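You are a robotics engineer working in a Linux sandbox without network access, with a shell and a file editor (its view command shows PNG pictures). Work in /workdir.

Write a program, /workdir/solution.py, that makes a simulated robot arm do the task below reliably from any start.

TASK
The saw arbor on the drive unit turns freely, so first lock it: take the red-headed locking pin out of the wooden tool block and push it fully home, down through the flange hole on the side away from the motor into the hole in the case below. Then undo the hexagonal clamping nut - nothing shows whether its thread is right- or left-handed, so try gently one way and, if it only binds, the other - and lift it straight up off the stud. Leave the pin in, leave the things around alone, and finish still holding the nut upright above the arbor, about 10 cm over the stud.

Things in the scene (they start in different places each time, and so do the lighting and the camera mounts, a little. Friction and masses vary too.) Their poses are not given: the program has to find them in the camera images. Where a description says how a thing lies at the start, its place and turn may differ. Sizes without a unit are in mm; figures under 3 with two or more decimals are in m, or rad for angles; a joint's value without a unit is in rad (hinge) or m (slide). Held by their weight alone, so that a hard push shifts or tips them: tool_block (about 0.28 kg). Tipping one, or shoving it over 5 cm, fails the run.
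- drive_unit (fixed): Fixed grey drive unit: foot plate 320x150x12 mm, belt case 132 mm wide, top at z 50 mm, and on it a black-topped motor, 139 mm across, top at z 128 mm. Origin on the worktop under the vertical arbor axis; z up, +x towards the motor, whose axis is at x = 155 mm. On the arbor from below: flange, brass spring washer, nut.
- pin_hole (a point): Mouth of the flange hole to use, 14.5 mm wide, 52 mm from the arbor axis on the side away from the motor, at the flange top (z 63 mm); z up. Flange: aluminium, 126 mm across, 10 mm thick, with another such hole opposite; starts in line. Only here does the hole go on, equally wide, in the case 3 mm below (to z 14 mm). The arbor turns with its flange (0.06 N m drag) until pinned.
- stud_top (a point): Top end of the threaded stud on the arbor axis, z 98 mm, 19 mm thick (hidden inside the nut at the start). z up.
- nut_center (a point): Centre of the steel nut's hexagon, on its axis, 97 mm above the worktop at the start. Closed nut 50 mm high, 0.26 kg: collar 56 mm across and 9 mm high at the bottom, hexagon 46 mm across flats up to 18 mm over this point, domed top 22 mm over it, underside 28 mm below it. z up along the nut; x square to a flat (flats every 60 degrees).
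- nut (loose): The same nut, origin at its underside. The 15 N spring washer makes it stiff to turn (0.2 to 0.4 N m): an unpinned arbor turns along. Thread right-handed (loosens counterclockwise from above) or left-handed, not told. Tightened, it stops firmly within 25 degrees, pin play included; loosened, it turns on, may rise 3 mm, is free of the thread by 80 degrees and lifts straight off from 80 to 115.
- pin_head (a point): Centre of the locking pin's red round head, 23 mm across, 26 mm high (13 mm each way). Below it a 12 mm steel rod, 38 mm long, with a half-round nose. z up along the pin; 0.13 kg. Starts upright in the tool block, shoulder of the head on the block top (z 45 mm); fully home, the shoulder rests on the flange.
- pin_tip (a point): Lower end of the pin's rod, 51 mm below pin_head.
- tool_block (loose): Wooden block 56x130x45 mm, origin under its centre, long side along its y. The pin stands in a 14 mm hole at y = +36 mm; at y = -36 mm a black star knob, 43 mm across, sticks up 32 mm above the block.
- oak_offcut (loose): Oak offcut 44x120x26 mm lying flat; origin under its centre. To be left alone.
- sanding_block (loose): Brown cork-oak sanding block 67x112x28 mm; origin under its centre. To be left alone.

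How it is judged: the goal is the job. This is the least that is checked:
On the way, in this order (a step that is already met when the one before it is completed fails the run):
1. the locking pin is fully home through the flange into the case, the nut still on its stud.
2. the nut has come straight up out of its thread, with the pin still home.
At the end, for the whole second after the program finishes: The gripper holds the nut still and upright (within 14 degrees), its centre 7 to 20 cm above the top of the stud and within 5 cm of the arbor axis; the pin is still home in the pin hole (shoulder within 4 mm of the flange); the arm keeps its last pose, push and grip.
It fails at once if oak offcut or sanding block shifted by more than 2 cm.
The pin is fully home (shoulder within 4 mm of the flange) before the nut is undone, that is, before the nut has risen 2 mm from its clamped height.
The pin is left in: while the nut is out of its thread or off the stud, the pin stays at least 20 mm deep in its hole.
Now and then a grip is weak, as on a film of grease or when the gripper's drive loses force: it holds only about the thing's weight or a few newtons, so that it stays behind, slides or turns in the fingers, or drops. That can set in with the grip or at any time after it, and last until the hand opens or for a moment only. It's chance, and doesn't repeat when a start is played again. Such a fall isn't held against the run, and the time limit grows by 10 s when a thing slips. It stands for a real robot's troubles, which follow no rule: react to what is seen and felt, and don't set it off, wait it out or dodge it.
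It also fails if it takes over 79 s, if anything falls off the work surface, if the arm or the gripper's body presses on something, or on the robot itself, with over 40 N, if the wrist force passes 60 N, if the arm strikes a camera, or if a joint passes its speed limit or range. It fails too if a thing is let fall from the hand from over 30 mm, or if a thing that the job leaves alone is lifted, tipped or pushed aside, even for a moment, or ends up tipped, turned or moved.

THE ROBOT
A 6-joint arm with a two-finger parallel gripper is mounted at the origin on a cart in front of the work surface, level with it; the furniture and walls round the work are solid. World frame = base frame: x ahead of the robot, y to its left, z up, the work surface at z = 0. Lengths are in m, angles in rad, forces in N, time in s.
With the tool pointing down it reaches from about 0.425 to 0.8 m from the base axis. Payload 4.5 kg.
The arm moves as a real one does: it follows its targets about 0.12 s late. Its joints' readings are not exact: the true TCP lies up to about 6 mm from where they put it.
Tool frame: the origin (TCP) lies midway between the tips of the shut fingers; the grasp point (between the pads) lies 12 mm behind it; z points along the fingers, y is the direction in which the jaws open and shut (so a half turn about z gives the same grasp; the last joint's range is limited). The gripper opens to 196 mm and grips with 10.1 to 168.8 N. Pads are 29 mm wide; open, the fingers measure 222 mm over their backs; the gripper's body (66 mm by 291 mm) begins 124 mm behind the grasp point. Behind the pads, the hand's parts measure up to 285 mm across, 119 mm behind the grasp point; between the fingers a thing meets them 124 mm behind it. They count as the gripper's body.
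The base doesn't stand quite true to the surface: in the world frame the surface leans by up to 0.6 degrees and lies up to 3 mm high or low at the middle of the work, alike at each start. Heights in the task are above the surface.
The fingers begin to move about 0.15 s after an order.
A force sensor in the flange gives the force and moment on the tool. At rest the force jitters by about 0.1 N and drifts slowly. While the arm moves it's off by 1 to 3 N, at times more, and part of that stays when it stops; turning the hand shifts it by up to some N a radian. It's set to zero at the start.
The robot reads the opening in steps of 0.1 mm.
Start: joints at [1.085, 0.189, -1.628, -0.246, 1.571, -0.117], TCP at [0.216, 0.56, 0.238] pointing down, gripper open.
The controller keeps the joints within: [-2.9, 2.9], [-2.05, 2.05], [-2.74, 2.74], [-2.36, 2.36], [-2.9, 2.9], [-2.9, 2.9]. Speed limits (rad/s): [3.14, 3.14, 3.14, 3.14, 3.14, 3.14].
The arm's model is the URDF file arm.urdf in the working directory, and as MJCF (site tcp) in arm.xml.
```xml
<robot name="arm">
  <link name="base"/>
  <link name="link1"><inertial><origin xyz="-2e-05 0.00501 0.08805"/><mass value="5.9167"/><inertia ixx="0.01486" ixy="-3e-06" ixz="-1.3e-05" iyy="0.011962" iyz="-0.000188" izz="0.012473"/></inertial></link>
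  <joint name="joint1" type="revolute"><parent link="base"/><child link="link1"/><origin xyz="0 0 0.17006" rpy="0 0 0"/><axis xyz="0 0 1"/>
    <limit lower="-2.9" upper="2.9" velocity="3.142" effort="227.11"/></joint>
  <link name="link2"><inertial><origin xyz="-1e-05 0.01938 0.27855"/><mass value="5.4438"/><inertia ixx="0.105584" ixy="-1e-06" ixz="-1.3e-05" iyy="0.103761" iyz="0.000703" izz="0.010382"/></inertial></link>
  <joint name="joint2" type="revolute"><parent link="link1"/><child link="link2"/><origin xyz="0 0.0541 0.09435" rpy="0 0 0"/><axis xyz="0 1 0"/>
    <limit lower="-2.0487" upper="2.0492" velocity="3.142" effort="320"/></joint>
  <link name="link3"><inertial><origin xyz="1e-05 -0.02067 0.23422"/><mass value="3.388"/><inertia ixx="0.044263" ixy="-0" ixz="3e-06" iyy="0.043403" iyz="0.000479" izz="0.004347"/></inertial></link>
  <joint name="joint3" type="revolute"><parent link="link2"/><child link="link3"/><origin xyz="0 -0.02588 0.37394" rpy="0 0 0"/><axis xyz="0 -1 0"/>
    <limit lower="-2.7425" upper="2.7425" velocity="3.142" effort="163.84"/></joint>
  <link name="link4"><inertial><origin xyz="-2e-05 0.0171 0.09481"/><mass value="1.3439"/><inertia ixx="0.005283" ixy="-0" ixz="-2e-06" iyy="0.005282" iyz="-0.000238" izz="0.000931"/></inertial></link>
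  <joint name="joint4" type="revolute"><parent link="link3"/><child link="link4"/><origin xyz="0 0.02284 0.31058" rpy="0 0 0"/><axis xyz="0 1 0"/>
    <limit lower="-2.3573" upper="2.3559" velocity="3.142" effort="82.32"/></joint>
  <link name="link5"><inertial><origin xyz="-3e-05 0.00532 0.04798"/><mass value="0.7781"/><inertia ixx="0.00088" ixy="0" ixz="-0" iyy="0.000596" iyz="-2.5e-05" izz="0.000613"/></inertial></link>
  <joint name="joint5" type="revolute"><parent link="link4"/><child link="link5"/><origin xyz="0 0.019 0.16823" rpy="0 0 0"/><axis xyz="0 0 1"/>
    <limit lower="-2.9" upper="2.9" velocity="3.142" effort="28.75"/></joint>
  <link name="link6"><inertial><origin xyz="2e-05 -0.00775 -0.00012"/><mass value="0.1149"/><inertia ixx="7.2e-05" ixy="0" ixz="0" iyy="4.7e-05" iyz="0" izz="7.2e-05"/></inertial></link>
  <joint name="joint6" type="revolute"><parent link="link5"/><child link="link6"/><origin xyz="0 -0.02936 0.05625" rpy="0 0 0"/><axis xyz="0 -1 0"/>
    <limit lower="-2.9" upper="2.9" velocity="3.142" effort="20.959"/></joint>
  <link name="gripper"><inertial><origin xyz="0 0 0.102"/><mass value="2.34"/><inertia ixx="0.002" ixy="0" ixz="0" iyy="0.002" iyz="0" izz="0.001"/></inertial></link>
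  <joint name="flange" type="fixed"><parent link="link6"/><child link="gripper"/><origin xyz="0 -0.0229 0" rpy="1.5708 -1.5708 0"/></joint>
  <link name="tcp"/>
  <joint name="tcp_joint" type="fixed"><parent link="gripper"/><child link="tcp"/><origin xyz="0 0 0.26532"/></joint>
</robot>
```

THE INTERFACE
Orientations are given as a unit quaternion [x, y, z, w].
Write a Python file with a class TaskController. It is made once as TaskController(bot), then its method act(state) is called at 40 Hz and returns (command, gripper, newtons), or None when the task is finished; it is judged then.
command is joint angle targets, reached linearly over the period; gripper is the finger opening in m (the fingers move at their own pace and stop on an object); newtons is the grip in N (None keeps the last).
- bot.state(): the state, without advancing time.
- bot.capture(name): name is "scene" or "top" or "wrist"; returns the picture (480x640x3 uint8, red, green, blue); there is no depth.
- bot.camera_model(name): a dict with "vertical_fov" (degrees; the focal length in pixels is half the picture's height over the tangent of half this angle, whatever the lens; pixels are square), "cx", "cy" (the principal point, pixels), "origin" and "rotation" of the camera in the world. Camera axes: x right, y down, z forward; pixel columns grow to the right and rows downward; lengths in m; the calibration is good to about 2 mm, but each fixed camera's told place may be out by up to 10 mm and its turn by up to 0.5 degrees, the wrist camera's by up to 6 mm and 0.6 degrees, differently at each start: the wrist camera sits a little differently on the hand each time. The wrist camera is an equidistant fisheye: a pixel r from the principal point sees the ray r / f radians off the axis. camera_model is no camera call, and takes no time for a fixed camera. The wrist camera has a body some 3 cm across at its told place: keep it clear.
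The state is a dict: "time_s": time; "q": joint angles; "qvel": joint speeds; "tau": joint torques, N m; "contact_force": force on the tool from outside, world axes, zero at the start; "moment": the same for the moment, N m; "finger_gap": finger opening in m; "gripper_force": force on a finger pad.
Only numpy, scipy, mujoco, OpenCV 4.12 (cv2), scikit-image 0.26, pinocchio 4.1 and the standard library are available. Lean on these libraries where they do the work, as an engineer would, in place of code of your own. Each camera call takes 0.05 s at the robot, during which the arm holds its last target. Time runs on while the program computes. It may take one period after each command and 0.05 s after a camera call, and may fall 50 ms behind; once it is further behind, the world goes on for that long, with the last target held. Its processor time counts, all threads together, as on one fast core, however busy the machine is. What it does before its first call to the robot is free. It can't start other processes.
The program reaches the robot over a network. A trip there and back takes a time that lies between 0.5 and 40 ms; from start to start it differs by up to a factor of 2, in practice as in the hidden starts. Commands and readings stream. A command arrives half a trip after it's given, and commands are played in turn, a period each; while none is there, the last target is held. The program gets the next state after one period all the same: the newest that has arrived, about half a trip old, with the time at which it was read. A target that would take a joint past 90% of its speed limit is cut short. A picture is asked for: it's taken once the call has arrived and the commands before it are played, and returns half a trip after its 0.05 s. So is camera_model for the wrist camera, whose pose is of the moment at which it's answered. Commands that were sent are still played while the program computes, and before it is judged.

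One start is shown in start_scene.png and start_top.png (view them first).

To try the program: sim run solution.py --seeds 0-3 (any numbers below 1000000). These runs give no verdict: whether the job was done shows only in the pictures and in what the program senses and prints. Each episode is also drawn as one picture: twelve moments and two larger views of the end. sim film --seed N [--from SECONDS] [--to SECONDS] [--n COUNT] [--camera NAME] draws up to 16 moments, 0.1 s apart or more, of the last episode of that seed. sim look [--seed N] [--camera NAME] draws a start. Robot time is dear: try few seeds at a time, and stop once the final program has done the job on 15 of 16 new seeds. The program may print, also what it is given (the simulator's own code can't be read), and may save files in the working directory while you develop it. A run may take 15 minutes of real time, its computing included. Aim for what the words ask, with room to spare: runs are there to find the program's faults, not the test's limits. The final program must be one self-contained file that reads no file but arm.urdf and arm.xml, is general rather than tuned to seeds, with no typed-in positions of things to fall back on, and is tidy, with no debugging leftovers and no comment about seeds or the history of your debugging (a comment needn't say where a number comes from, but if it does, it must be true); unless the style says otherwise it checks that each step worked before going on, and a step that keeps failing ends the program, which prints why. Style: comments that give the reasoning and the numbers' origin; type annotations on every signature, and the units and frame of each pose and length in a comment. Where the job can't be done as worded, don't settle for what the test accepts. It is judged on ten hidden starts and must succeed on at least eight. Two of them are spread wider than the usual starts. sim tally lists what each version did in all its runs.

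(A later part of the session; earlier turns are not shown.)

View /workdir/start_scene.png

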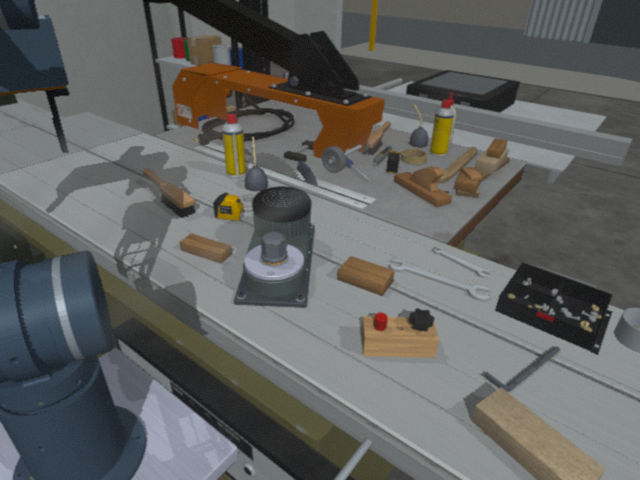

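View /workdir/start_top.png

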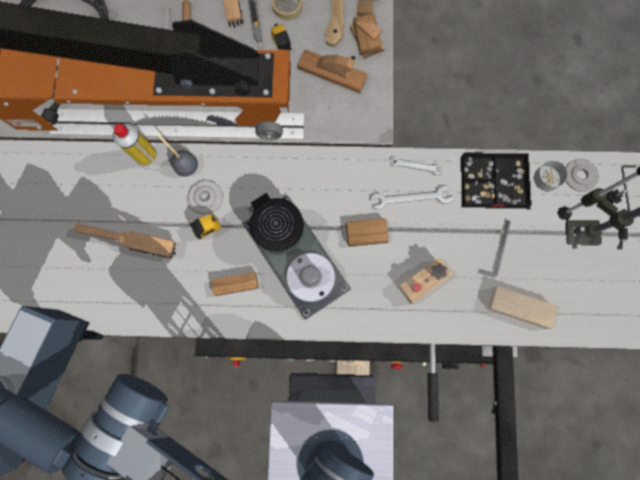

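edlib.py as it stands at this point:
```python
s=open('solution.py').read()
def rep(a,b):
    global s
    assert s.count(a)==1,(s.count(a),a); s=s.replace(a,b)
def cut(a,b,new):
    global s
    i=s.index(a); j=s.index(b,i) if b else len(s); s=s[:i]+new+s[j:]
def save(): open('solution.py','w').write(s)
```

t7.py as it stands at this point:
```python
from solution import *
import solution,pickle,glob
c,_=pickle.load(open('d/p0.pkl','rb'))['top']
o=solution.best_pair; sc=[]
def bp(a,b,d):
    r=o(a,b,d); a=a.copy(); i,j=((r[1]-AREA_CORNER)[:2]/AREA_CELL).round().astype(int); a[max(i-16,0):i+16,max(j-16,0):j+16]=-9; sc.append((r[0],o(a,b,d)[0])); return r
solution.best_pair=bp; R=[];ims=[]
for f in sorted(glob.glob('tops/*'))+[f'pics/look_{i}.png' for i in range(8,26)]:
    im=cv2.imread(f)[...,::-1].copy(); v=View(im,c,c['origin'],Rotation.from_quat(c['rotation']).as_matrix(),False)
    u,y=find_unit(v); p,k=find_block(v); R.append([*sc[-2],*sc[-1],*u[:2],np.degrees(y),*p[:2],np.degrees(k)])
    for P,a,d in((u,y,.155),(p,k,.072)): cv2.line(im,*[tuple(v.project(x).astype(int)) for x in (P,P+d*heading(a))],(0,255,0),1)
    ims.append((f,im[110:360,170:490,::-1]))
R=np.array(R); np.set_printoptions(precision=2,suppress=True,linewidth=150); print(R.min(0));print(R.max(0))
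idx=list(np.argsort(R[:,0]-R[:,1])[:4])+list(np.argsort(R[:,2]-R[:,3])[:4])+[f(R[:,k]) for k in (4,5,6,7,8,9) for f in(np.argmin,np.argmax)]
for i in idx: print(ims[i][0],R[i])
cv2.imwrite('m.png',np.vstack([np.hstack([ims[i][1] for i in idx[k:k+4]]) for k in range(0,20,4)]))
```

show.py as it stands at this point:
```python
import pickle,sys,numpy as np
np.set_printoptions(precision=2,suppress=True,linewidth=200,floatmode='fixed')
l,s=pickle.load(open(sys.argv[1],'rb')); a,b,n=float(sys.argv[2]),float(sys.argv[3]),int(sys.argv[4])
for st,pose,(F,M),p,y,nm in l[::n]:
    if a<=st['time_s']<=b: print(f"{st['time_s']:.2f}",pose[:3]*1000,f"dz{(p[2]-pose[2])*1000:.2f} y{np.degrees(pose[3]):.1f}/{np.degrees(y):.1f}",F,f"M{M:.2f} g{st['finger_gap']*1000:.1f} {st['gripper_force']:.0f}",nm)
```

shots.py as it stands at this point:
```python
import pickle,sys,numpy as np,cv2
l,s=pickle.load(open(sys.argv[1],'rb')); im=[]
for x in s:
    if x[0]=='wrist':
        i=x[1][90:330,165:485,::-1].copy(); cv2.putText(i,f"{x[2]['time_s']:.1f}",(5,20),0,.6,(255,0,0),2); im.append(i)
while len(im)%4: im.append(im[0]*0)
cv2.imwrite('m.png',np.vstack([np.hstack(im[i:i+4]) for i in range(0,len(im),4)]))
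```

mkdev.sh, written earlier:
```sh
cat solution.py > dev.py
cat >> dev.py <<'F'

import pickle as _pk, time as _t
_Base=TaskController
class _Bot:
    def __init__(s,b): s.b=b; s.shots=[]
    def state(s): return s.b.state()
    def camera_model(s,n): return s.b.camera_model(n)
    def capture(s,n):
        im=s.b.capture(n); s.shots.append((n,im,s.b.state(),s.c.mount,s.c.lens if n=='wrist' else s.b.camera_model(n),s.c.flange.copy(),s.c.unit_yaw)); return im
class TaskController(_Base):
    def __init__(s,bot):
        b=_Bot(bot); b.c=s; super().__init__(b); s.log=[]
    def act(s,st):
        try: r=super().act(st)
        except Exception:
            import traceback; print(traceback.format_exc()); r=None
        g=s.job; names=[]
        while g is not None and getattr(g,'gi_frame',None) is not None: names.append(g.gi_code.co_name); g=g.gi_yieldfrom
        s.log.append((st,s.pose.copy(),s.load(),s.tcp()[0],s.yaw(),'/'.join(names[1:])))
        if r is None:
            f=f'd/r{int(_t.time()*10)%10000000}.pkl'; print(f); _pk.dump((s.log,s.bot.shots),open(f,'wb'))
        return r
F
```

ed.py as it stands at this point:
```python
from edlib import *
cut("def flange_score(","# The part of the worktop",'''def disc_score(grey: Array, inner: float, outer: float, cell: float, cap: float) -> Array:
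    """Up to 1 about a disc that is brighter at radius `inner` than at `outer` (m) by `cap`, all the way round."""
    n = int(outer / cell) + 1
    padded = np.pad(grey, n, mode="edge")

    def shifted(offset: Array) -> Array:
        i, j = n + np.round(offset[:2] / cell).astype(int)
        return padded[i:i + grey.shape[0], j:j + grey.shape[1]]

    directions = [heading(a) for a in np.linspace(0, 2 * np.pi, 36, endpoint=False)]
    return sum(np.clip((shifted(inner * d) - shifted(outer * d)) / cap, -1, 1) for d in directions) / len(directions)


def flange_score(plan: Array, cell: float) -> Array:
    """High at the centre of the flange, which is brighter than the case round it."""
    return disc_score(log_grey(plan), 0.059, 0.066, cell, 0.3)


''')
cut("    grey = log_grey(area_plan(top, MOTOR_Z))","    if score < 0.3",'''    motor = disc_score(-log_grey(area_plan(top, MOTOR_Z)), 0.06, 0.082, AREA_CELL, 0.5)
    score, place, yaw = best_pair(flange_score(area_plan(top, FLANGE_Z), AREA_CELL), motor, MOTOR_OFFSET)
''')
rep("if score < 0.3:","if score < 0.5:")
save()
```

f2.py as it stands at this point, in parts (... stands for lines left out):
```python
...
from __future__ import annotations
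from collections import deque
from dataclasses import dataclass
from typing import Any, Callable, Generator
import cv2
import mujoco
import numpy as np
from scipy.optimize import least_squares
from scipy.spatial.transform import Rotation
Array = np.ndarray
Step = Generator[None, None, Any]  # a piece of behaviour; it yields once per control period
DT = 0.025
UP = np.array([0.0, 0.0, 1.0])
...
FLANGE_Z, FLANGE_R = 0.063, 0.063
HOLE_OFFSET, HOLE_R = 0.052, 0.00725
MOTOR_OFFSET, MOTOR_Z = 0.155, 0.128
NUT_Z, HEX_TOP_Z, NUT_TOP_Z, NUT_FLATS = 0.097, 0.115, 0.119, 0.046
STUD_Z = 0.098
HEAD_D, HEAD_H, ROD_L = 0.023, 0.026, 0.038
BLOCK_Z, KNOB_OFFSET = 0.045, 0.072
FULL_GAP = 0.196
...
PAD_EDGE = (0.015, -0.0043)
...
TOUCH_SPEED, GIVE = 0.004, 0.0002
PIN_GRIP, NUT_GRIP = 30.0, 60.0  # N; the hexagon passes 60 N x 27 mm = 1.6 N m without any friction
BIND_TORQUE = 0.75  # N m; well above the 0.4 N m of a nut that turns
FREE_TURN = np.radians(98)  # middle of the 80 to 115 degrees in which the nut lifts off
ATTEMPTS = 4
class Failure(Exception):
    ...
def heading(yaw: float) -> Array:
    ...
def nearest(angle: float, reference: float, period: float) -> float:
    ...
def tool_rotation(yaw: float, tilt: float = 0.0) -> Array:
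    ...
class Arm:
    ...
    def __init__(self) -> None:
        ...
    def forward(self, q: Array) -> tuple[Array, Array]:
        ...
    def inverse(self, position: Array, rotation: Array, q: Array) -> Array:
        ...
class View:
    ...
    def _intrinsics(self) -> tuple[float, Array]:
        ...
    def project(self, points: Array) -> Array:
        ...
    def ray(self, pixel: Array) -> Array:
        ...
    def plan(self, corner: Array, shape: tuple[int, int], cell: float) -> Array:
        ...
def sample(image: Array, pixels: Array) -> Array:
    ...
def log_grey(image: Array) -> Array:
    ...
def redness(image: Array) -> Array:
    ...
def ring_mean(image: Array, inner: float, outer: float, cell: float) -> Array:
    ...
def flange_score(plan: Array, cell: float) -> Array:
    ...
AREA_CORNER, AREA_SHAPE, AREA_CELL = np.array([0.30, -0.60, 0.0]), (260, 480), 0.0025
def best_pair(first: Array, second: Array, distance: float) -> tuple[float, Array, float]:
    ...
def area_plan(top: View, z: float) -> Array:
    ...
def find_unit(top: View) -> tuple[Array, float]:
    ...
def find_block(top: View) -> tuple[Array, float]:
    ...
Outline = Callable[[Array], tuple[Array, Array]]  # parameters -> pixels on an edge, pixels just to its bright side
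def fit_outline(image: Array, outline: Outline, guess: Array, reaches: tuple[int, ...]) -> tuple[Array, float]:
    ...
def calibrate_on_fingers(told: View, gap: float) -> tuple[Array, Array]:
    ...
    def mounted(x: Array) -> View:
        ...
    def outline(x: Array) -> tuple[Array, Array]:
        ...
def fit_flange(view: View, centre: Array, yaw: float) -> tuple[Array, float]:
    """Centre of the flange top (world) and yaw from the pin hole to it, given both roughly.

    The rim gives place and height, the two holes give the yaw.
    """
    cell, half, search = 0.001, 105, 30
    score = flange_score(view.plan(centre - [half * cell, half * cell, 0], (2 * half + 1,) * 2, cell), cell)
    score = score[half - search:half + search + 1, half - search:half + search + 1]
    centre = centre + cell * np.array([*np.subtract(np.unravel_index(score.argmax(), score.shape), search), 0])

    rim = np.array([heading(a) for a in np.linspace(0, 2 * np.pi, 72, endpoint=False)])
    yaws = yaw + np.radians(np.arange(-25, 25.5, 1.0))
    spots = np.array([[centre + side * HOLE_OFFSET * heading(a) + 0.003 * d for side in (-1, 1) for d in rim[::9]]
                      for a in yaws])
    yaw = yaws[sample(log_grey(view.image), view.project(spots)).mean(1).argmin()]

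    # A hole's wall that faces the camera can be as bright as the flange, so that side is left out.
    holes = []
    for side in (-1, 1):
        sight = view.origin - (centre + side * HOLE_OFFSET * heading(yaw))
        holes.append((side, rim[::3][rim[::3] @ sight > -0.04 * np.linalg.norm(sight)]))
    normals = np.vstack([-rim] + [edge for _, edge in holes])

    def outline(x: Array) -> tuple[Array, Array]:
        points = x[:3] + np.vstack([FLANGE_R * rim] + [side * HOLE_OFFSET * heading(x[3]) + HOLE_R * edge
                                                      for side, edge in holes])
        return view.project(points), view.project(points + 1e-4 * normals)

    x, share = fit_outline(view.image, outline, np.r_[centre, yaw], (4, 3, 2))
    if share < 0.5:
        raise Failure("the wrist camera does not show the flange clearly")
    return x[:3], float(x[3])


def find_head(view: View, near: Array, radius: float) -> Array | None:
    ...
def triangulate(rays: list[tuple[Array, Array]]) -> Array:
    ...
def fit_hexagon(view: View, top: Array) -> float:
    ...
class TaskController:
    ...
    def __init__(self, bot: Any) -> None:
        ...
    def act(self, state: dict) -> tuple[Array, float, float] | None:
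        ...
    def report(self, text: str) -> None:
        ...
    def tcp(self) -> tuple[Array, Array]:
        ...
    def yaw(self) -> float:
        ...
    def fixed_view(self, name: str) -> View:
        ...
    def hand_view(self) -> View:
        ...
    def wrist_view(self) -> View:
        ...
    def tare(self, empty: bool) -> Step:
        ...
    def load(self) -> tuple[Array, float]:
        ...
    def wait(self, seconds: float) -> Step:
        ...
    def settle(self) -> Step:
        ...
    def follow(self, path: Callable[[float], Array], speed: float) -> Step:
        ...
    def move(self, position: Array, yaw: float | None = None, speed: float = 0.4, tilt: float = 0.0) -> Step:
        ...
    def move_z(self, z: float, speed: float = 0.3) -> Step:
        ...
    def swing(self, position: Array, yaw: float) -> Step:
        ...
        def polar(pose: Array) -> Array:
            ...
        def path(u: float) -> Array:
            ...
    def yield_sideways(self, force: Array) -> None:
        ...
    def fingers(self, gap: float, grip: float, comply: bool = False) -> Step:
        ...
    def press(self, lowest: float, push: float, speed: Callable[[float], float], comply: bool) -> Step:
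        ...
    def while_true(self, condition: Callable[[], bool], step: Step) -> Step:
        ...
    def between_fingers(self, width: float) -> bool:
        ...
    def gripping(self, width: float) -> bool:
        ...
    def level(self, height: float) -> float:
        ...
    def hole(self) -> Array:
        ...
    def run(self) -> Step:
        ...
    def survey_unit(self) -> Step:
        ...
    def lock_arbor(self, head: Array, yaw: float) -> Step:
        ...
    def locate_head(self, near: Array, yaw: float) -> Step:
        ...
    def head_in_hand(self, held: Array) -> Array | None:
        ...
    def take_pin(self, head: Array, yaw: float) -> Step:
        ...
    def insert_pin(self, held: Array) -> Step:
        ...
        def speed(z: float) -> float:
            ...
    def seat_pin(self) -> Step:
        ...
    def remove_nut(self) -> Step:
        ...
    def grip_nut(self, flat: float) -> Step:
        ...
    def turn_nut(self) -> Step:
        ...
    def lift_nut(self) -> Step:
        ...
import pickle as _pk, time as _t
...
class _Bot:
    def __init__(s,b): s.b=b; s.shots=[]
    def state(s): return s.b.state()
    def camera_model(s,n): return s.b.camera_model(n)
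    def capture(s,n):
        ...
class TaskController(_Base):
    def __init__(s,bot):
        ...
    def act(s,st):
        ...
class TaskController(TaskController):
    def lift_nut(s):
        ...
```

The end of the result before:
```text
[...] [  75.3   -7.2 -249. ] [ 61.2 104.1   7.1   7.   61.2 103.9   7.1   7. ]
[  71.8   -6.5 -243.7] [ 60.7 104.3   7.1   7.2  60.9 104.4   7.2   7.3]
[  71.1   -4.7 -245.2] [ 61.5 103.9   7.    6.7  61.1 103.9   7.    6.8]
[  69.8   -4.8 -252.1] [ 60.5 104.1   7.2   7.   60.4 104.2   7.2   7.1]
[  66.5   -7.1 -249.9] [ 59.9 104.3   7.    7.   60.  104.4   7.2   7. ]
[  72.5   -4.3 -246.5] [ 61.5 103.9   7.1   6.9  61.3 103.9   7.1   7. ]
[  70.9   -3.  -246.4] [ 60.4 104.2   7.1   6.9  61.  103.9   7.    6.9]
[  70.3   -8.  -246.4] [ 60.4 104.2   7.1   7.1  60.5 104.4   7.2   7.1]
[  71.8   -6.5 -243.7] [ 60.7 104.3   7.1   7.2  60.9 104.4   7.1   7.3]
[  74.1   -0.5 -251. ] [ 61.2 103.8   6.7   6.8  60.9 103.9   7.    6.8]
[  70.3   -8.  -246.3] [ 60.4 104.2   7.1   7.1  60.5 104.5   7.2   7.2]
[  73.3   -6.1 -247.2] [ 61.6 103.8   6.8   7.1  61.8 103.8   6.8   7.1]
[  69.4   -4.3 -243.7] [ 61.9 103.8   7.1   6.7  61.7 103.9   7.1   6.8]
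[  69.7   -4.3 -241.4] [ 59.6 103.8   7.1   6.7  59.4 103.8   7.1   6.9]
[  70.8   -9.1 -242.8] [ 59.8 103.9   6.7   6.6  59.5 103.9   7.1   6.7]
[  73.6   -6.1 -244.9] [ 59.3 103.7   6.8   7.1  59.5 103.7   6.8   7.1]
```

```bash
cd /workdir; cat > ed.py <<'E'
from edlib import *
rep("""    return sum(np.clip((shifted(inner * d) - shifted(outer * d)) / cap, -1, 1) for d in directions) / len(directions)
""","""    score = sum(np.clip((shifted(inner * d) - shifted(outer * d)) / cap, -1, 1) for d in directions) / len(directions)
    return cv2.GaussianBlur(score, (0, 0), 0.002 / cell)  # the capped score has a flat top; this finds its middle
""")
rep("(4, 3, 2))","(5, 3, 2))")
save()
E
python3 ed.py; python3 t7.py | head -3; sh mkdev.sh; cat > inj2.py <<'E'
class TaskController(TaskController):
    n=0; fake=False
    def mode(s): return int(s.flange[0]>.6)+2*int(s.flange[1]>.14)
    def push_in(s,mouth,nose,depth):
        off=[.004,.004,.0055,.004][s.mode()]*heading(s.unit_yaw+[0,np.pi/2,2.5,1][s.mode()]); print('mode',s.mode())
        return (yield from super().push_in(mouth+off,nose,depth))
    def act(s,st):
        if s.fake and s.gap==0: st=dict(st,gripper_force=3.)
        else: s.fake=False
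        return super().act(st)
    def lift_nut(s):
        s.n+=1; g=super().lift_nut(); z=s.pose[2]; done=s.n>1
        while True:
            try: next(g)
            except StopIteration as e: return e.value
            if not done and s.pose[2]>z+[.08,.07,.02,.08][s.mode()]:
                done=True
                if s.mode()==0: s.fake=True
                else: s.gap=.049
            yield
E
cat dev.py inj2.py > f2.py; sim run f2.py --seeds 159; sim run f2.py --seeds 121;  sim run f2.py --seeds 116
```

```text
[   0.74    0.33    0.62    0.14    0.47   -0.05    6.      0.36   -0.28 -138.  ]
[  0.96   0.49   1.1    0.34   0.65   0.18  42.     0.67  -0.03 -39.  ]
tops/102.png [  0.74   0.36   0.85   0.22   0.48   0.07  21.     0.56  -0.13 -90.  ]
seed 159: ran (57.19 s, 0.1 s of it while the program computed)
  peaks (forces smoothed over 0.04 s; joint_speed as a share of its limit): {'wrist_N': 13.7, 'joint_speed': 0.67}
  printed:
      3.5 s  flange at [0.5222 0.0067 0.0582] m, yaw 17.5 degrees
    mode 0
     22.2 s  the rod went 38.1 mm into the hole
     26.2 s  the pin's shoulder is 0.6 mm above the flange
     26.9 s  flat -0.5 turned 0.0
     31.2 s  the nut binds after 18 degrees
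     40.6 s  the nut slipped or did not come free; gripping it anew
     42.0 s  flat 22.5 turned -97.0
     49.4 s  the nut slipped or did not come free; gripping it anew
     50.9 s  flat 22.5 turned -97.0
     55.9 s  done: the pin is home and the nut is held above the stud
    d/r2197640.pkl
seed 159 drawn, picture: /workdir/pics/film_26_159.png
1 run
seed 121: ran (47.15 s, 0.09 s of it while the program computed)
  peaks (forces smoothed over 0.04 s; joint_speed as a share of its limit): {'wrist_N': 7.93, 'joint_speed': 0.47}
  printed:
      3.6 s  flange at [0.6561 0.035  0.0587] m, yaw 28.2 degrees
    mode 1
     21.3 s  the rod went 38.4 mm into the hole
     25.4 s  the pin's shoulder is -0.1 mm above the flange
     26.1 s  flat -1.2 turned 0.0
     30.7 s  the nut binds after 21 degrees
     37.2 s  the nut slipped or did not come free; gripping it anew
     38.3 s  flat 12.8 turned -106.0
     45.9 s  done: the pin is home and the nut is held above the stud
    d/r2198241.pkl
seed 121 drawn, picture: /workdir/pics/film_27_121.png
1 run
seed 116: ran (56.53 s, 0.09 s of it while the program computed)
  peaks (forces smoothed over 0.04 s; joint_speed as a share of its limit): {'wrist_N': 14.91, 'joint_speed': 0.61}
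  printed:
      3.2 s  flange at [0.4682 0.1243 0.0595] m, yaw 25.0 degrees
      8.6 s  the pin has slipped or is not where it should be; looking for it
     12.4 s  the pin's head is at [ 0.6071 -0.1795  0.0544] m
    mode 0
     29.7 s  the rod went 36.6 mm into the hole
     34.2 s  the pin's shoulder is -0.1 mm above the flange
     34.9 s  flat 0.0 turned 0.0
     47.7 s  the nut slipped or did not come free; gripping it anew
     49.1 s  flat -21.0 turned 99.0
     55.2 s  done: the pin is home and the nut is held above the stud
    d/r2198938.pkl
seed 116 drawn, picture: /workdir/pics/film_28_116.png
1 run
```

```bash
cd /workdir; python3 show.py d/r2197640.pkl 43.5 49.6 4; python3 show.py d/r2198938.pkl 7 8.7 3;  python3 show.py d/r2198241.pkl 33.8 37.4 4; python3 shots.py d/r2198938.pkl
```

View /workdir/m.png

```text
43.51 [522.21   6.70 145.23] dz-0.01 y-35.7/-47.5 [-0.37  0.17 -1.35] M-0.09 g65.0 0 remove_nut/grip_nut/move/follow
43.61 [522.21   6.70 145.23] dz-0.01 y-27.6/-39.1 [ 0.00  0.88 -1.58] M-0.05 g65.0 0 remove_nut/grip_nut/move/follow
43.71 [522.21   6.70 145.23] dz-0.01 y-20.1/-30.9 [ 0.79 -1.15 -0.50] M-0.04 g65.0 0 remove_nut/grip_nut/move/follow
43.81 [522.21   6.70 145.23] dz-0.01 y-13.2/-23.2 [ 0.51 -0.90 -0.64] M-0.03 g65.0 0 remove_nut/grip_nut/move/follow
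43.91 [522.21   6.70 145.23] dz-0.01 y-7.1/-16.0 [ 0.29 -0.43 -0.86] M-0.00 g65.0 0 remove_nut/grip_nut/move/follow
44.01 [522.21   6.70 145.23] dz-0.01 y-1.9/-9.7 [-0.71 -0.23 -0.75] M0.01 g65.0 0 remove_nut/grip_nut/move/follow
44.11 [522.21   6.70 145.23] dz-0.01 y2.3/-4.1 [ 0.10 -0.15 -0.44] M0.03 g65.0 0 remove_nut/grip_nut/move/follow
44.21 [522.21   6.70 145.23] dz-0.01 y5.5/0.5 [ 0.20 -0.27 -1.03] M0.04 g65.0 0 remove_nut/grip_nut/move/follow
44.31 [522.21   6.70 145.23] dz-0.01 y7.7/4.1 [ 0.06  0.14 -1.18] M0.06 g65.0 0 remove_nut/grip_nut/move/follow
44.41 [522.21   6.70 145.23] dz-0.01 y9.1/6.7 [ 0.30 -0.46 -0.92] M0.05 g65.0 0 remove_nut/grip_nut/move/follow
44.51 [522.21   6.70 145.23] dz-0.01 y9.8/8.5 [ 0.25  0.17 -0.69] M0.05 g65.0 0 remove_nut/grip_nut/move/follow
44.61 [522.21   6.70 145.23] dz-0.01 y10.0/9.4 [-0.40  0.04 -0.67] M0.05 g65.0 0 remove_nut/grip_nut/move/follow
44.71 [522.21   6.70 145.05] dz0.17 y10.0/9.8 [ 0.01 -0.43 -1.10] M0.06 g65.0 0 remove_nut/grip_nut/move_z/move/follow
44.81 [522.21   6.70 141.40] dz3.81 y10.0/10.0 [-0.17 -0.28 -0.79] M0.05 g65.0 0 remove_nut/grip_nut/move_z/move/follow
44.91 [522.21   6.70 131.68] dz12.39 y10.0/10.0 [-0.14 -0.14  0.86] M0.05 g65.0 0 remove_nut/grip_nut/move_z/move/follow
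45.01 [522.21   6.70 117.73] dz18.68 y10.0/10.0 [ 0.92 -0.53  1.85] M0.05 g65.0 0 remove_nut/grip_nut/move_z/move/follow
45.11 [522.21   6.70 103.77] dz20.14 y10.0/10.0 [0.91 0.22 1.03] M0.05 g65.0 0 remove_nut/grip_nut/move_z/move/follow
45.21 [522.21   6.70  94.05] dz15.96 y10.0/10.0 [-0.38  0.17 -0.25] M0.06 g65.0 0 remove_nut/grip_nut/move_z/move/follow
45.31 [522.21   6.70  90.40] dz8.23 y10.0/10.0 [-0.09 -0.04 -1.69] M0.06 g65.0 0 remove_nut/grip_nut/move_z/move/follow
45.41 [522.21   6.70  90.23] dz2.34 y10.0/10.0 [-0.14 -0.01 -1.42] M0.06 g65.0 0 remove_nut/grip_nut/settle
45.51 [522.21   6.70  90.23] dz0.77 y10.0/10.0 [ 0.26  0.22 -0.33] M0.04 g65.0 0 remove_nut/grip_nut/settle
45.61 [522.21   6.70  90.23] dz0.55 y10.0/10.0 [0.30 0.16 0.12] M0.04 g65.0 0 remove_nut/grip_nut/settle
45.71 [522.21   6.70  90.23] dz0.40 y10.0/10.0 [-0.01  0.36  0.27] M0.04 g65.0 0 remove_nut/grip_nut/tare/wait
45.81 [522.21   6.70  90.23] dz0.26 y10.0/10.0 [0.32 0.11 0.07] M0.05 g65.0 0 remove_nut/grip_nut/tare/wait
45.91 [522.21   6.70  90.23] dz0.15 y10.0/10.0 [0.12 0.04 0.15] M-0.00 g65.0 0 remove_nut/grip_nut/fingers
46.01 [522.21   6.70  90.23] dz0.09 y10.0/10.0 [ 0.02 -0.08  0.03] M-0.01 g65.0 0 remove_nut/grip_nut/fingers
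46.11 [522.21   6.70  90.23] dz0.05 y10.0/10.0 [ 0.02 -0.39  0.15] M-0.00 g56.0 0 remove_nut/grip_nut/fingers
46.21 [522.21   6.70  90.23] dz0.04 y10.0/10.0 [ 0.24 -0.29  0.17] M-0.01 g46.0 12 remove_nut/grip_nut/fingers
46.31 [522.21   6.70  90.23] dz0.04 y10.0/10.0 [-0.59  0.07  0.76] M-0.00 g45.8 60 remove_nut/grip_nut/fingers
46.41 [522.21   6.70  90.23] dz0.04 y10.0/10.0 [-0.35 -0.25  0.73] M-0.01 g45.8 60 remove_nut/grip_nut/fingers
46.51 [522.21   6.70  90.23] dz0.04 y10.0/10.0 [-0.44 -0.07  0.66] M-0.01 g45.8 60 remove_nut/grip_nut/fingers
46.61 [522.21   6.70  90.23] dz0.04 y10.0/10.0 [-0.51 -0.21  0.66] M-0.01 g45.8 60 remove_nut/grip_nut/fingers
46.71 [522.21   6.70  92.23] dz-1.96 y10.0/10.0 [-0.61 -0.25  0.64] M-0.00 g45.8 60 remove_nut/lift_nut
46.81 [522.21   6.70  94.23] dz-3.81 y10.0/10.0 [ 0.44 -0.56 -0.79] M-0.01 g45.8 60 remove_nut/lift_nut
46.91 [522.21   6.70  96.23] dz-4.40 y10.0/10.0 [-0.05  0.03 -3.49] M0.00 g45.8 60 remove_nut/lift_nut
47.01 [522.21   6.70  98.23] dz-3.77 y10.0/10.0 [ 0.07 -0.19 -3.34] M0.01 g45.8 60 remove_nut/lift_nut
47.11 [522.21   6.70 100.23] dz-3.32 y10.0/10.0 [ 0.26 -0.30 -3.93] M-0.01 g45.8 60 remove_nut/lift_nut
47.21 [522.21   6.70 102.23] dz-3.07 y10.0/10.0 [ 0.04 -0.12 -3.73] M0.01 g45.8 60 remove_nut/lift_nut
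47.31 [522.21   6.70 104.23] dz-2.92 y10.0/10.0 [ 0.44  0.05 -3.57] M0.00 g45.8 60 remove_nut/lift_nut
47.41 [522.21   6.70 106.23] dz-2.85 y10.0/10.0 [ 0.12 -0.24 -3.88] M-0.00 g45.8 60 remove_nut/lift_nut
47.51 [522.21   6.70 108.23] dz-2.81 y10.0/10.0 [-0.09  0.02 -3.63] M0.00 g45.8 60 remove_nut/lift_nut
47.61 [522.21   6.70 107.15] dz0.30 y10.0/10.0 [ 0.27 -0.06 -3.81] M-0.00 g46.0 25 remove_nut/lift_nut
47.71 [522.21   6.70 105.95] dz2.50 y10.0/10.0 [-0.20 -0.24 -3.18] M-0.00 g45.7 60 remove_nut/lift_nut
47.81 [522.21   6.70 104.75] dz3.07 y10.0/10.0 [ 0.26 -0.28 -3.51] M0.01 g45.7 60 remove_nut/lift_nut
47.91 [522.21   6.70 103.55] dz2.58 y10.0/10.0 [ 0.59 -0.16 -3.11] M-0.00 g45.7 60 remove_nut/lift_nut
48.01 [522.21   6.70 102.35] dz2.17 y10.0/10.0 [-0.13 -0.38 -3.47] M0.00 g45.7 60 remove_nut/lift_nut
48.11 [522.21   6.70 101.15] dz1.94 y10.0/10.0 [ 0.03 -0.51 -3.17] M-0.01 g45.7 60 remove_nut/lift_nut
48.21 [522.21   6.70  99.95] dz1.80 y10.0/10.0 [ 0.01  0.12 -2.73] M-0.00 g45.7 60 remove_nut/lift_nut
48.31 [522.21   6.70  98.75] dz1.73 y10.0/10.0 [ 0.29 -0.43 -3.00] M0.01 g45.7 60 remove_nut/lift_nut
48.41 [522.21   6.70  97.55] dz1.69 y10.0/10.0 [-0.09 -0.47 -2.88] M0.01 g45.7 60 remove_nut/lift_nut
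48.51 [522.21   6.70  96.35] dz1.67 y10.0/10.0 [-0.68 -0.35 -2.64] M0.00 g45.7 60 remove_nut/lift_nut
48.61 [522.21   6.70  95.15] dz1.66 y10.0/10.0 [-0.24 -0.38 -2.33] M0.00 g45.7 60 remove_nut/lift_nut
48.71 [522.21   6.70  93.95] dz1.66 y10.0/10.0 [-0.24 -0.30 -2.59] M0.01 g45.7 60 remove_nut/lift_nut
48.81 [522.21   6.70  92.75] dz1.97 y10.0/10.0 [-1.69 -0.86  1.00] M0.01 g45.7 60 remove_nut/lift_nut
48.91 [522.17   6.68  92.73] dz1.02 y10.0/10.0 [-2.79 -1.27  3.44] M-0.01 g45.7 60 remove_nut/lift_nut
49.01 [522.13   6.67  92.73] dz0.60 y10.0/10.0 [-3.23 -1.39  4.71] M0.00 g45.7 60 remove_nut/lift_nut
49.11 [522.08   6.65  92.73] dz0.53 y10.0/10.0 [-3.22 -1.41  5.10] M0.00 g45.7 60 remove_nut/lift_nut
49.21 [522.04   6.63  92.73] dz0.51 y10.0/10.0 [-2.99 -1.26  5.01] M0.00 g45.7 60 remove_nut/lift_nut
49.31 [522.00   6.61  92.73] dz0.50 y10.0/10.0 [-2.51 -1.40  4.78] M-0.00 g45.7 60 remove_nut/lift_nut
49.41 [521.97   6.59  92.73] dz0.50 y10.0/10.0 [-2.61 -1.37  5.11] M0.00 g45.7 60 remove_nut/fingers
49.51 [521.97   6.59  92.73] dz0.49 y10.0/10.0 [-2.17 -1.48  5.06] M-0.00 g45.7 60 remove_nut/fingers
7.03 [ 607.46 -182.48   48.54] dz0.55 y111.0/111.0 [ 0.09  0.17 -0.26] M-0.01 g50.0 0 lock_arbor/transfer_pin/draw_pin/settle
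7.10 [ 607.46 -182.48   48.54] dz0.59 y111.0/111.0 [ 0.21 -0.11 -0.01] M-0.00 g50.0 0 lock_arbor/transfer_pin/draw_pin/settle
7.17 [ 607.46 -182.48   48.54] dz0.52 y111.0/111.0 [ 0.13 -0.01  0.01] M-0.00 g50.0 0 lock_arbor/transfer_pin/draw_pin/settle
7.25 [ 607.46 -182.48   48.54] dz0.40 y111.0/111.0 [ 0.20  0.00 -0.07] M-0.00 g50.0 0 lock_arbor/transfer_pin/draw_pin/tare/wait
7.33 [ 607.46 -182.48   48.54] dz0.28 y111.0/111.0 [ 0.14 -0.20  0.17] M-0.00 g50.0 0 lock_arbor/transfer_pin/draw_pin/tare/wait
7.40 [ 607.46 -182.48   48.54] dz0.19 y111.0/111.0 [ 0.02 -0.08  0.03] M-0.00 g50.0 0 lock_arbor/transfer_pin/draw_pin/tare/wait
7.47 [ 607.46 -182.48   48.54] dz0.13 y111.0/111.0 [ 0.02 -0.10 -0.14] M-0.00 g50.0 0 lock_arbor/transfer_pin/draw_pin/fingers
7.55 [ 607.46 -182.48   48.54] dz0.08 y111.0/111.0 [ 0.27 -0.01 -0.11] M0.00 g50.0 0 lock_arbor/transfer_pin/draw_pin/fingers
7.62 [ 607.46 -182.48   48.54] dz0.05 y111.0/111.0 [ 0.22 -0.07 -0.15] M-0.01 g48.4 0 lock_arbor/transfer_pin/draw_pin/fingers
7.70 [ 607.46 -182.48   48.54] dz0.03 y111.0/111.0 [ 0.35 -0.20 -0.07] M-0.00 g36.3 0 lock_arbor/transfer_pin/draw_pin/fingers
7.78 [ 607.46 -182.48   48.54] dz0.04 y111.0/111.0 [-0.14  0.49  0.48] M-0.01 g22.4 30 lock_arbor/transfer_pin/draw_pin/fingers
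7.85 [ 607.46 -182.48   48.54] dz0.04 y111.0/111.0 [-0.05  0.43  0.65] M-0.00 g22.2 30 lock_arbor/transfer_pin/draw_pin/fingers
7.97 [ 607.46 -182.48   49.15] dz-0.57 y111.0/111.0 [0.29 0.31 0.57] M-0.01 g22.5 17 lock_arbor/transfer_pin/draw_pin/while_true
8.05 [ 607.46 -182.48   49.15] dz-0.57 y111.0/111.0 [0.42 0.05 0.04] M-0.00 g22.8 5 lock_arbor/transfer_pin/draw_pin/wait
8.18 [ 607.46 -182.48   48.85] dz-0.34 y111.0/111.0 [ 0.71 -0.09  0.25] M0.00 g22.8 5 lock_arbor/transfer_pin/fingers
8.25 [ 607.46 -182.48   48.85] dz-0.39 y111.0/111.0 [ 0.75 -0.17  0.58] M-0.01 g22.8 5 lock_arbor/transfer_pin/fingers
8.32 [ 607.46 -182.48   48.85] dz-0.41 y111.0/111.0 [ 0.48 -0.04  0.21] M-0.01 g24.4 0 lock_arbor/transfer_pin/fingers
8.40 [ 607.46 -182.48   48.85] dz-0.43 y111.0/111.0 [0.10 0.08 0.07] M-0.00 g35.1 0 lock_arbor/transfer_pin/fingers
8.47 [ 607.46 -182.48   48.85] dz-0.45 y111.0/111.0 [ 0.27  0.23 -0.21] M-0.01 g39.0 0 lock_arbor/transfer_pin/fingers
8.55 [ 607.46 -182.48   48.85] dz-0.47 y111.0/111.0 [0.18 0.06 0.05] M0.01 g39.8 0 lock_arbor/transfer_pin/fingers
8.62 [ 607.46 -182.48   48.90] dz-0.53 y111.0/111.0 [0.32 0.14 0.09] M0.00 g39.9 0 lock_arbor/search_head/move_z/move/follow
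8.70 [ 607.46 -182.48   51.64] dz-3.26 y111.0/111.0 [ 0.28  0.07 -0.07] M-0.01 g39.9 0 lock_arbor/search_head/move_z/move/follow
33.85 [656.48  34.84  93.48] dz-0.97 y-73.2/-69.0 [-0.19 -0.71  3.99] M-0.00 g46.0 60 remove_nut/turn_nut
33.95 [656.48  34.84  93.56] dz-0.98 y-76.1/-71.9 [ 0.19 -0.70  4.06] M-0.01 g46.0 60 remove_nut/turn_nut
34.05 [656.48  34.84  93.63] dz-1.02 y-79.0/-74.8 [-0.59 -1.09  3.47] M-0.01 g46.0 60 remove_nut/turn_nut
34.15 [656.47  34.82  93.70] dz-1.08 y-81.8/-77.6 [-1.41 -2.01  3.54] M0.00 g46.0 60 remove_nut/turn_nut
34.25 [656.45  34.79  93.78] dz-1.14 y-84.7/-80.5 [-1.09 -2.80  4.18] M0.00 g46.0 60 remove_nut/turn_nut
34.35 [656.44  34.75  93.86] dz-1.21 y-87.6/-83.4 [-0.31 -3.01  3.90] M-0.01 g46.0 60 remove_nut/turn_nut
34.45 [656.43  34.70  93.93] dz-1.25 y-90.4/-86.2 [-0.84 -3.93  3.27] M-0.01 g46.0 60 remove_nut/turn_nut
34.55 [656.41  34.64  94.00] dz-1.29 y-93.3/-89.1 [-1.02 -3.23  3.15] M-0.00 g46.0 60 remove_nut/turn_nut
34.65 [656.39  34.60  94.07] dz-1.32 y-96.2/-91.9 [-1.58 -2.96  3.92] M-0.00 g46.0 60 remove_nut/turn_nut
34.75 [656.37  34.56  94.14] dz-1.35 y-99.0/-94.8 [-1.14 -3.11  3.37] M-0.02 g46.0 60 remove_nut/turn_nut
34.85 [656.36  34.53  94.20] dz-1.36 y-101.0/-97.7 [-1.56 -2.51  3.16] M-0.02 g46.0 60 remove_nut/turn_nut
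34.95 [656.34  34.50  95.24] dz-2.33 y-101.0/-99.9 [-1.17 -1.33  2.30] M-0.04 g46.0 60 remove_nut/lift_nut
35.05 [656.33  34.49  97.24] dz-3.64 y-101.0/-100.7 [-0.40 -1.44  0.87] M-0.04 g46.0 60 remove_nut/lift_nut
35.15 [656.33  34.48  99.24] dz-4.38 y-101.0/-100.9 [-0.88 -0.79 -3.40] M-0.04 g46.0 60 remove_nut/lift_nut
35.25 [656.33  34.48 101.24] dz-4.15 y-101.0/-100.9 [-1.11 -1.17 -3.28] M-0.05 g46.0 60 remove_nut/lift_nut
35.35 [656.31  34.46 103.24] dz-3.67 y-101.0/-101.0 [-1.31 -1.35 -3.35] M-0.05 g46.0 60 remove_nut/lift_nut
35.45 [656.30  34.45 105.24] dz-3.29 y-101.0/-101.0 [-1.39 -1.50 -3.70] M-0.06 g46.0 60 remove_nut/lift_nut
35.55 [656.29  34.44 107.24] dz-2.74 y-101.0/-101.0 [-0.45  0.03 -3.13] M-0.04 g46.0 60 remove_nut/lift_nut
35.65 [656.29  34.44 109.24] dz-2.56 y-101.0/-101.0 [ 0.27 -0.02 -3.12] M-0.05 g46.0 60 remove_nut/lift_nut
35.75 [656.29  34.44 111.24] dz-2.65 y-101.0/-101.0 [ 0.42  0.42 -3.17] M-0.04 g46.0 60 remove_nut/lift_nut
35.85 [656.29  34.44 113.24] dz-2.70 y-101.0/-101.0 [ 0.36  0.29 -3.28] M-0.05 g46.0 60 remove_nut/lift_nut
35.95 [656.29  34.44 115.24] dz-2.73 y-101.0/-101.0 [ 0.25  0.25 -2.79] M-0.05 g46.0 60 remove_nut/lift_nut
36.05 [656.29  34.44 117.24] dz-2.74 y-101.0/-101.0 [ 0.09  0.50 -2.92] M-0.05 g46.0 60 remove_nut/lift_nut
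36.15 [656.29  34.44 119.24] dz-2.75 y-101.0/-101.0 [ 0.09  0.20 -2.65] M-0.05 g46.0 60 remove_nut/lift_nut
36.25 [656.29  34.44 121.24] dz-2.75 y-101.0/-101.0 [-0.23 -0.14 -2.98] M-0.04 g46.0 60 remove_nut/lift_nut
36.35 [656.29  34.44 123.24] dz-2.76 y-101.0/-101.0 [ 0.16 -0.07 -2.76] M-0.05 g46.0 60 remove_nut/lift_nut
36.45 [656.29  34.44 125.24] dz-2.76 y-101.0/-101.0 [-0.04  0.34 -2.91] M-0.04 g46.0 60 remove_nut/lift_nut
36.55 [656.29  34.44 127.24] dz-2.76 y-101.0/-101.0 [ 0.44  0.04 -2.81] M-0.04 g46.0 60 remove_nut/lift_nut
36.65 [656.29  34.44 127.96] dz-1.55 y-101.0/-101.0 [-0.10 -0.27 -2.41] M-0.05 g46.0 60 remove_nut/lift_nut
36.75 [656.29  34.44 132.08] dz-4.45 y-101.0/-101.0 [-0.28 -0.25 -3.06] M-0.04 g46.0 60 remove_nut/lift_nut
36.85 [656.29  34.44 140.77] dz-10.40 y-101.0/-101.0 [-0.26  0.77 -4.11] M-0.05 g46.0 60 remove_nut/lift_nut
36.95 [656.29  34.44 153.40] dz-16.02 y-101.0/-101.0 [-0.82  0.41 -4.43] M-0.04 g46.0 60 remove_nut/lift_nut
37.05 [656.29  34.44 168.12] dz-19.44 y-101.0/-101.0 [-0.11 -0.77 -4.65] M-0.05 g46.0 60 remove_nut/lift_nut
37.15 [656.29  34.44 182.53] dz-19.89 y-101.0/-101.0 [ 0.39 -0.25 -3.74] M-0.05 g46.0 60 remove_nut/lift_nut
37.25 [656.29  34.44 169.75] dz7.45 y-101.0/-101.0 [-0.14  0.12  2.06] M-0.04 g48.4 0 remove_nut/fingers
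37.35 [656.29  34.44 169.75] dz5.91 y-101.0/-101.0 [ 0.70 -0.02  1.50] M-0.05 g48.9 0 remove_nut/fingers
```

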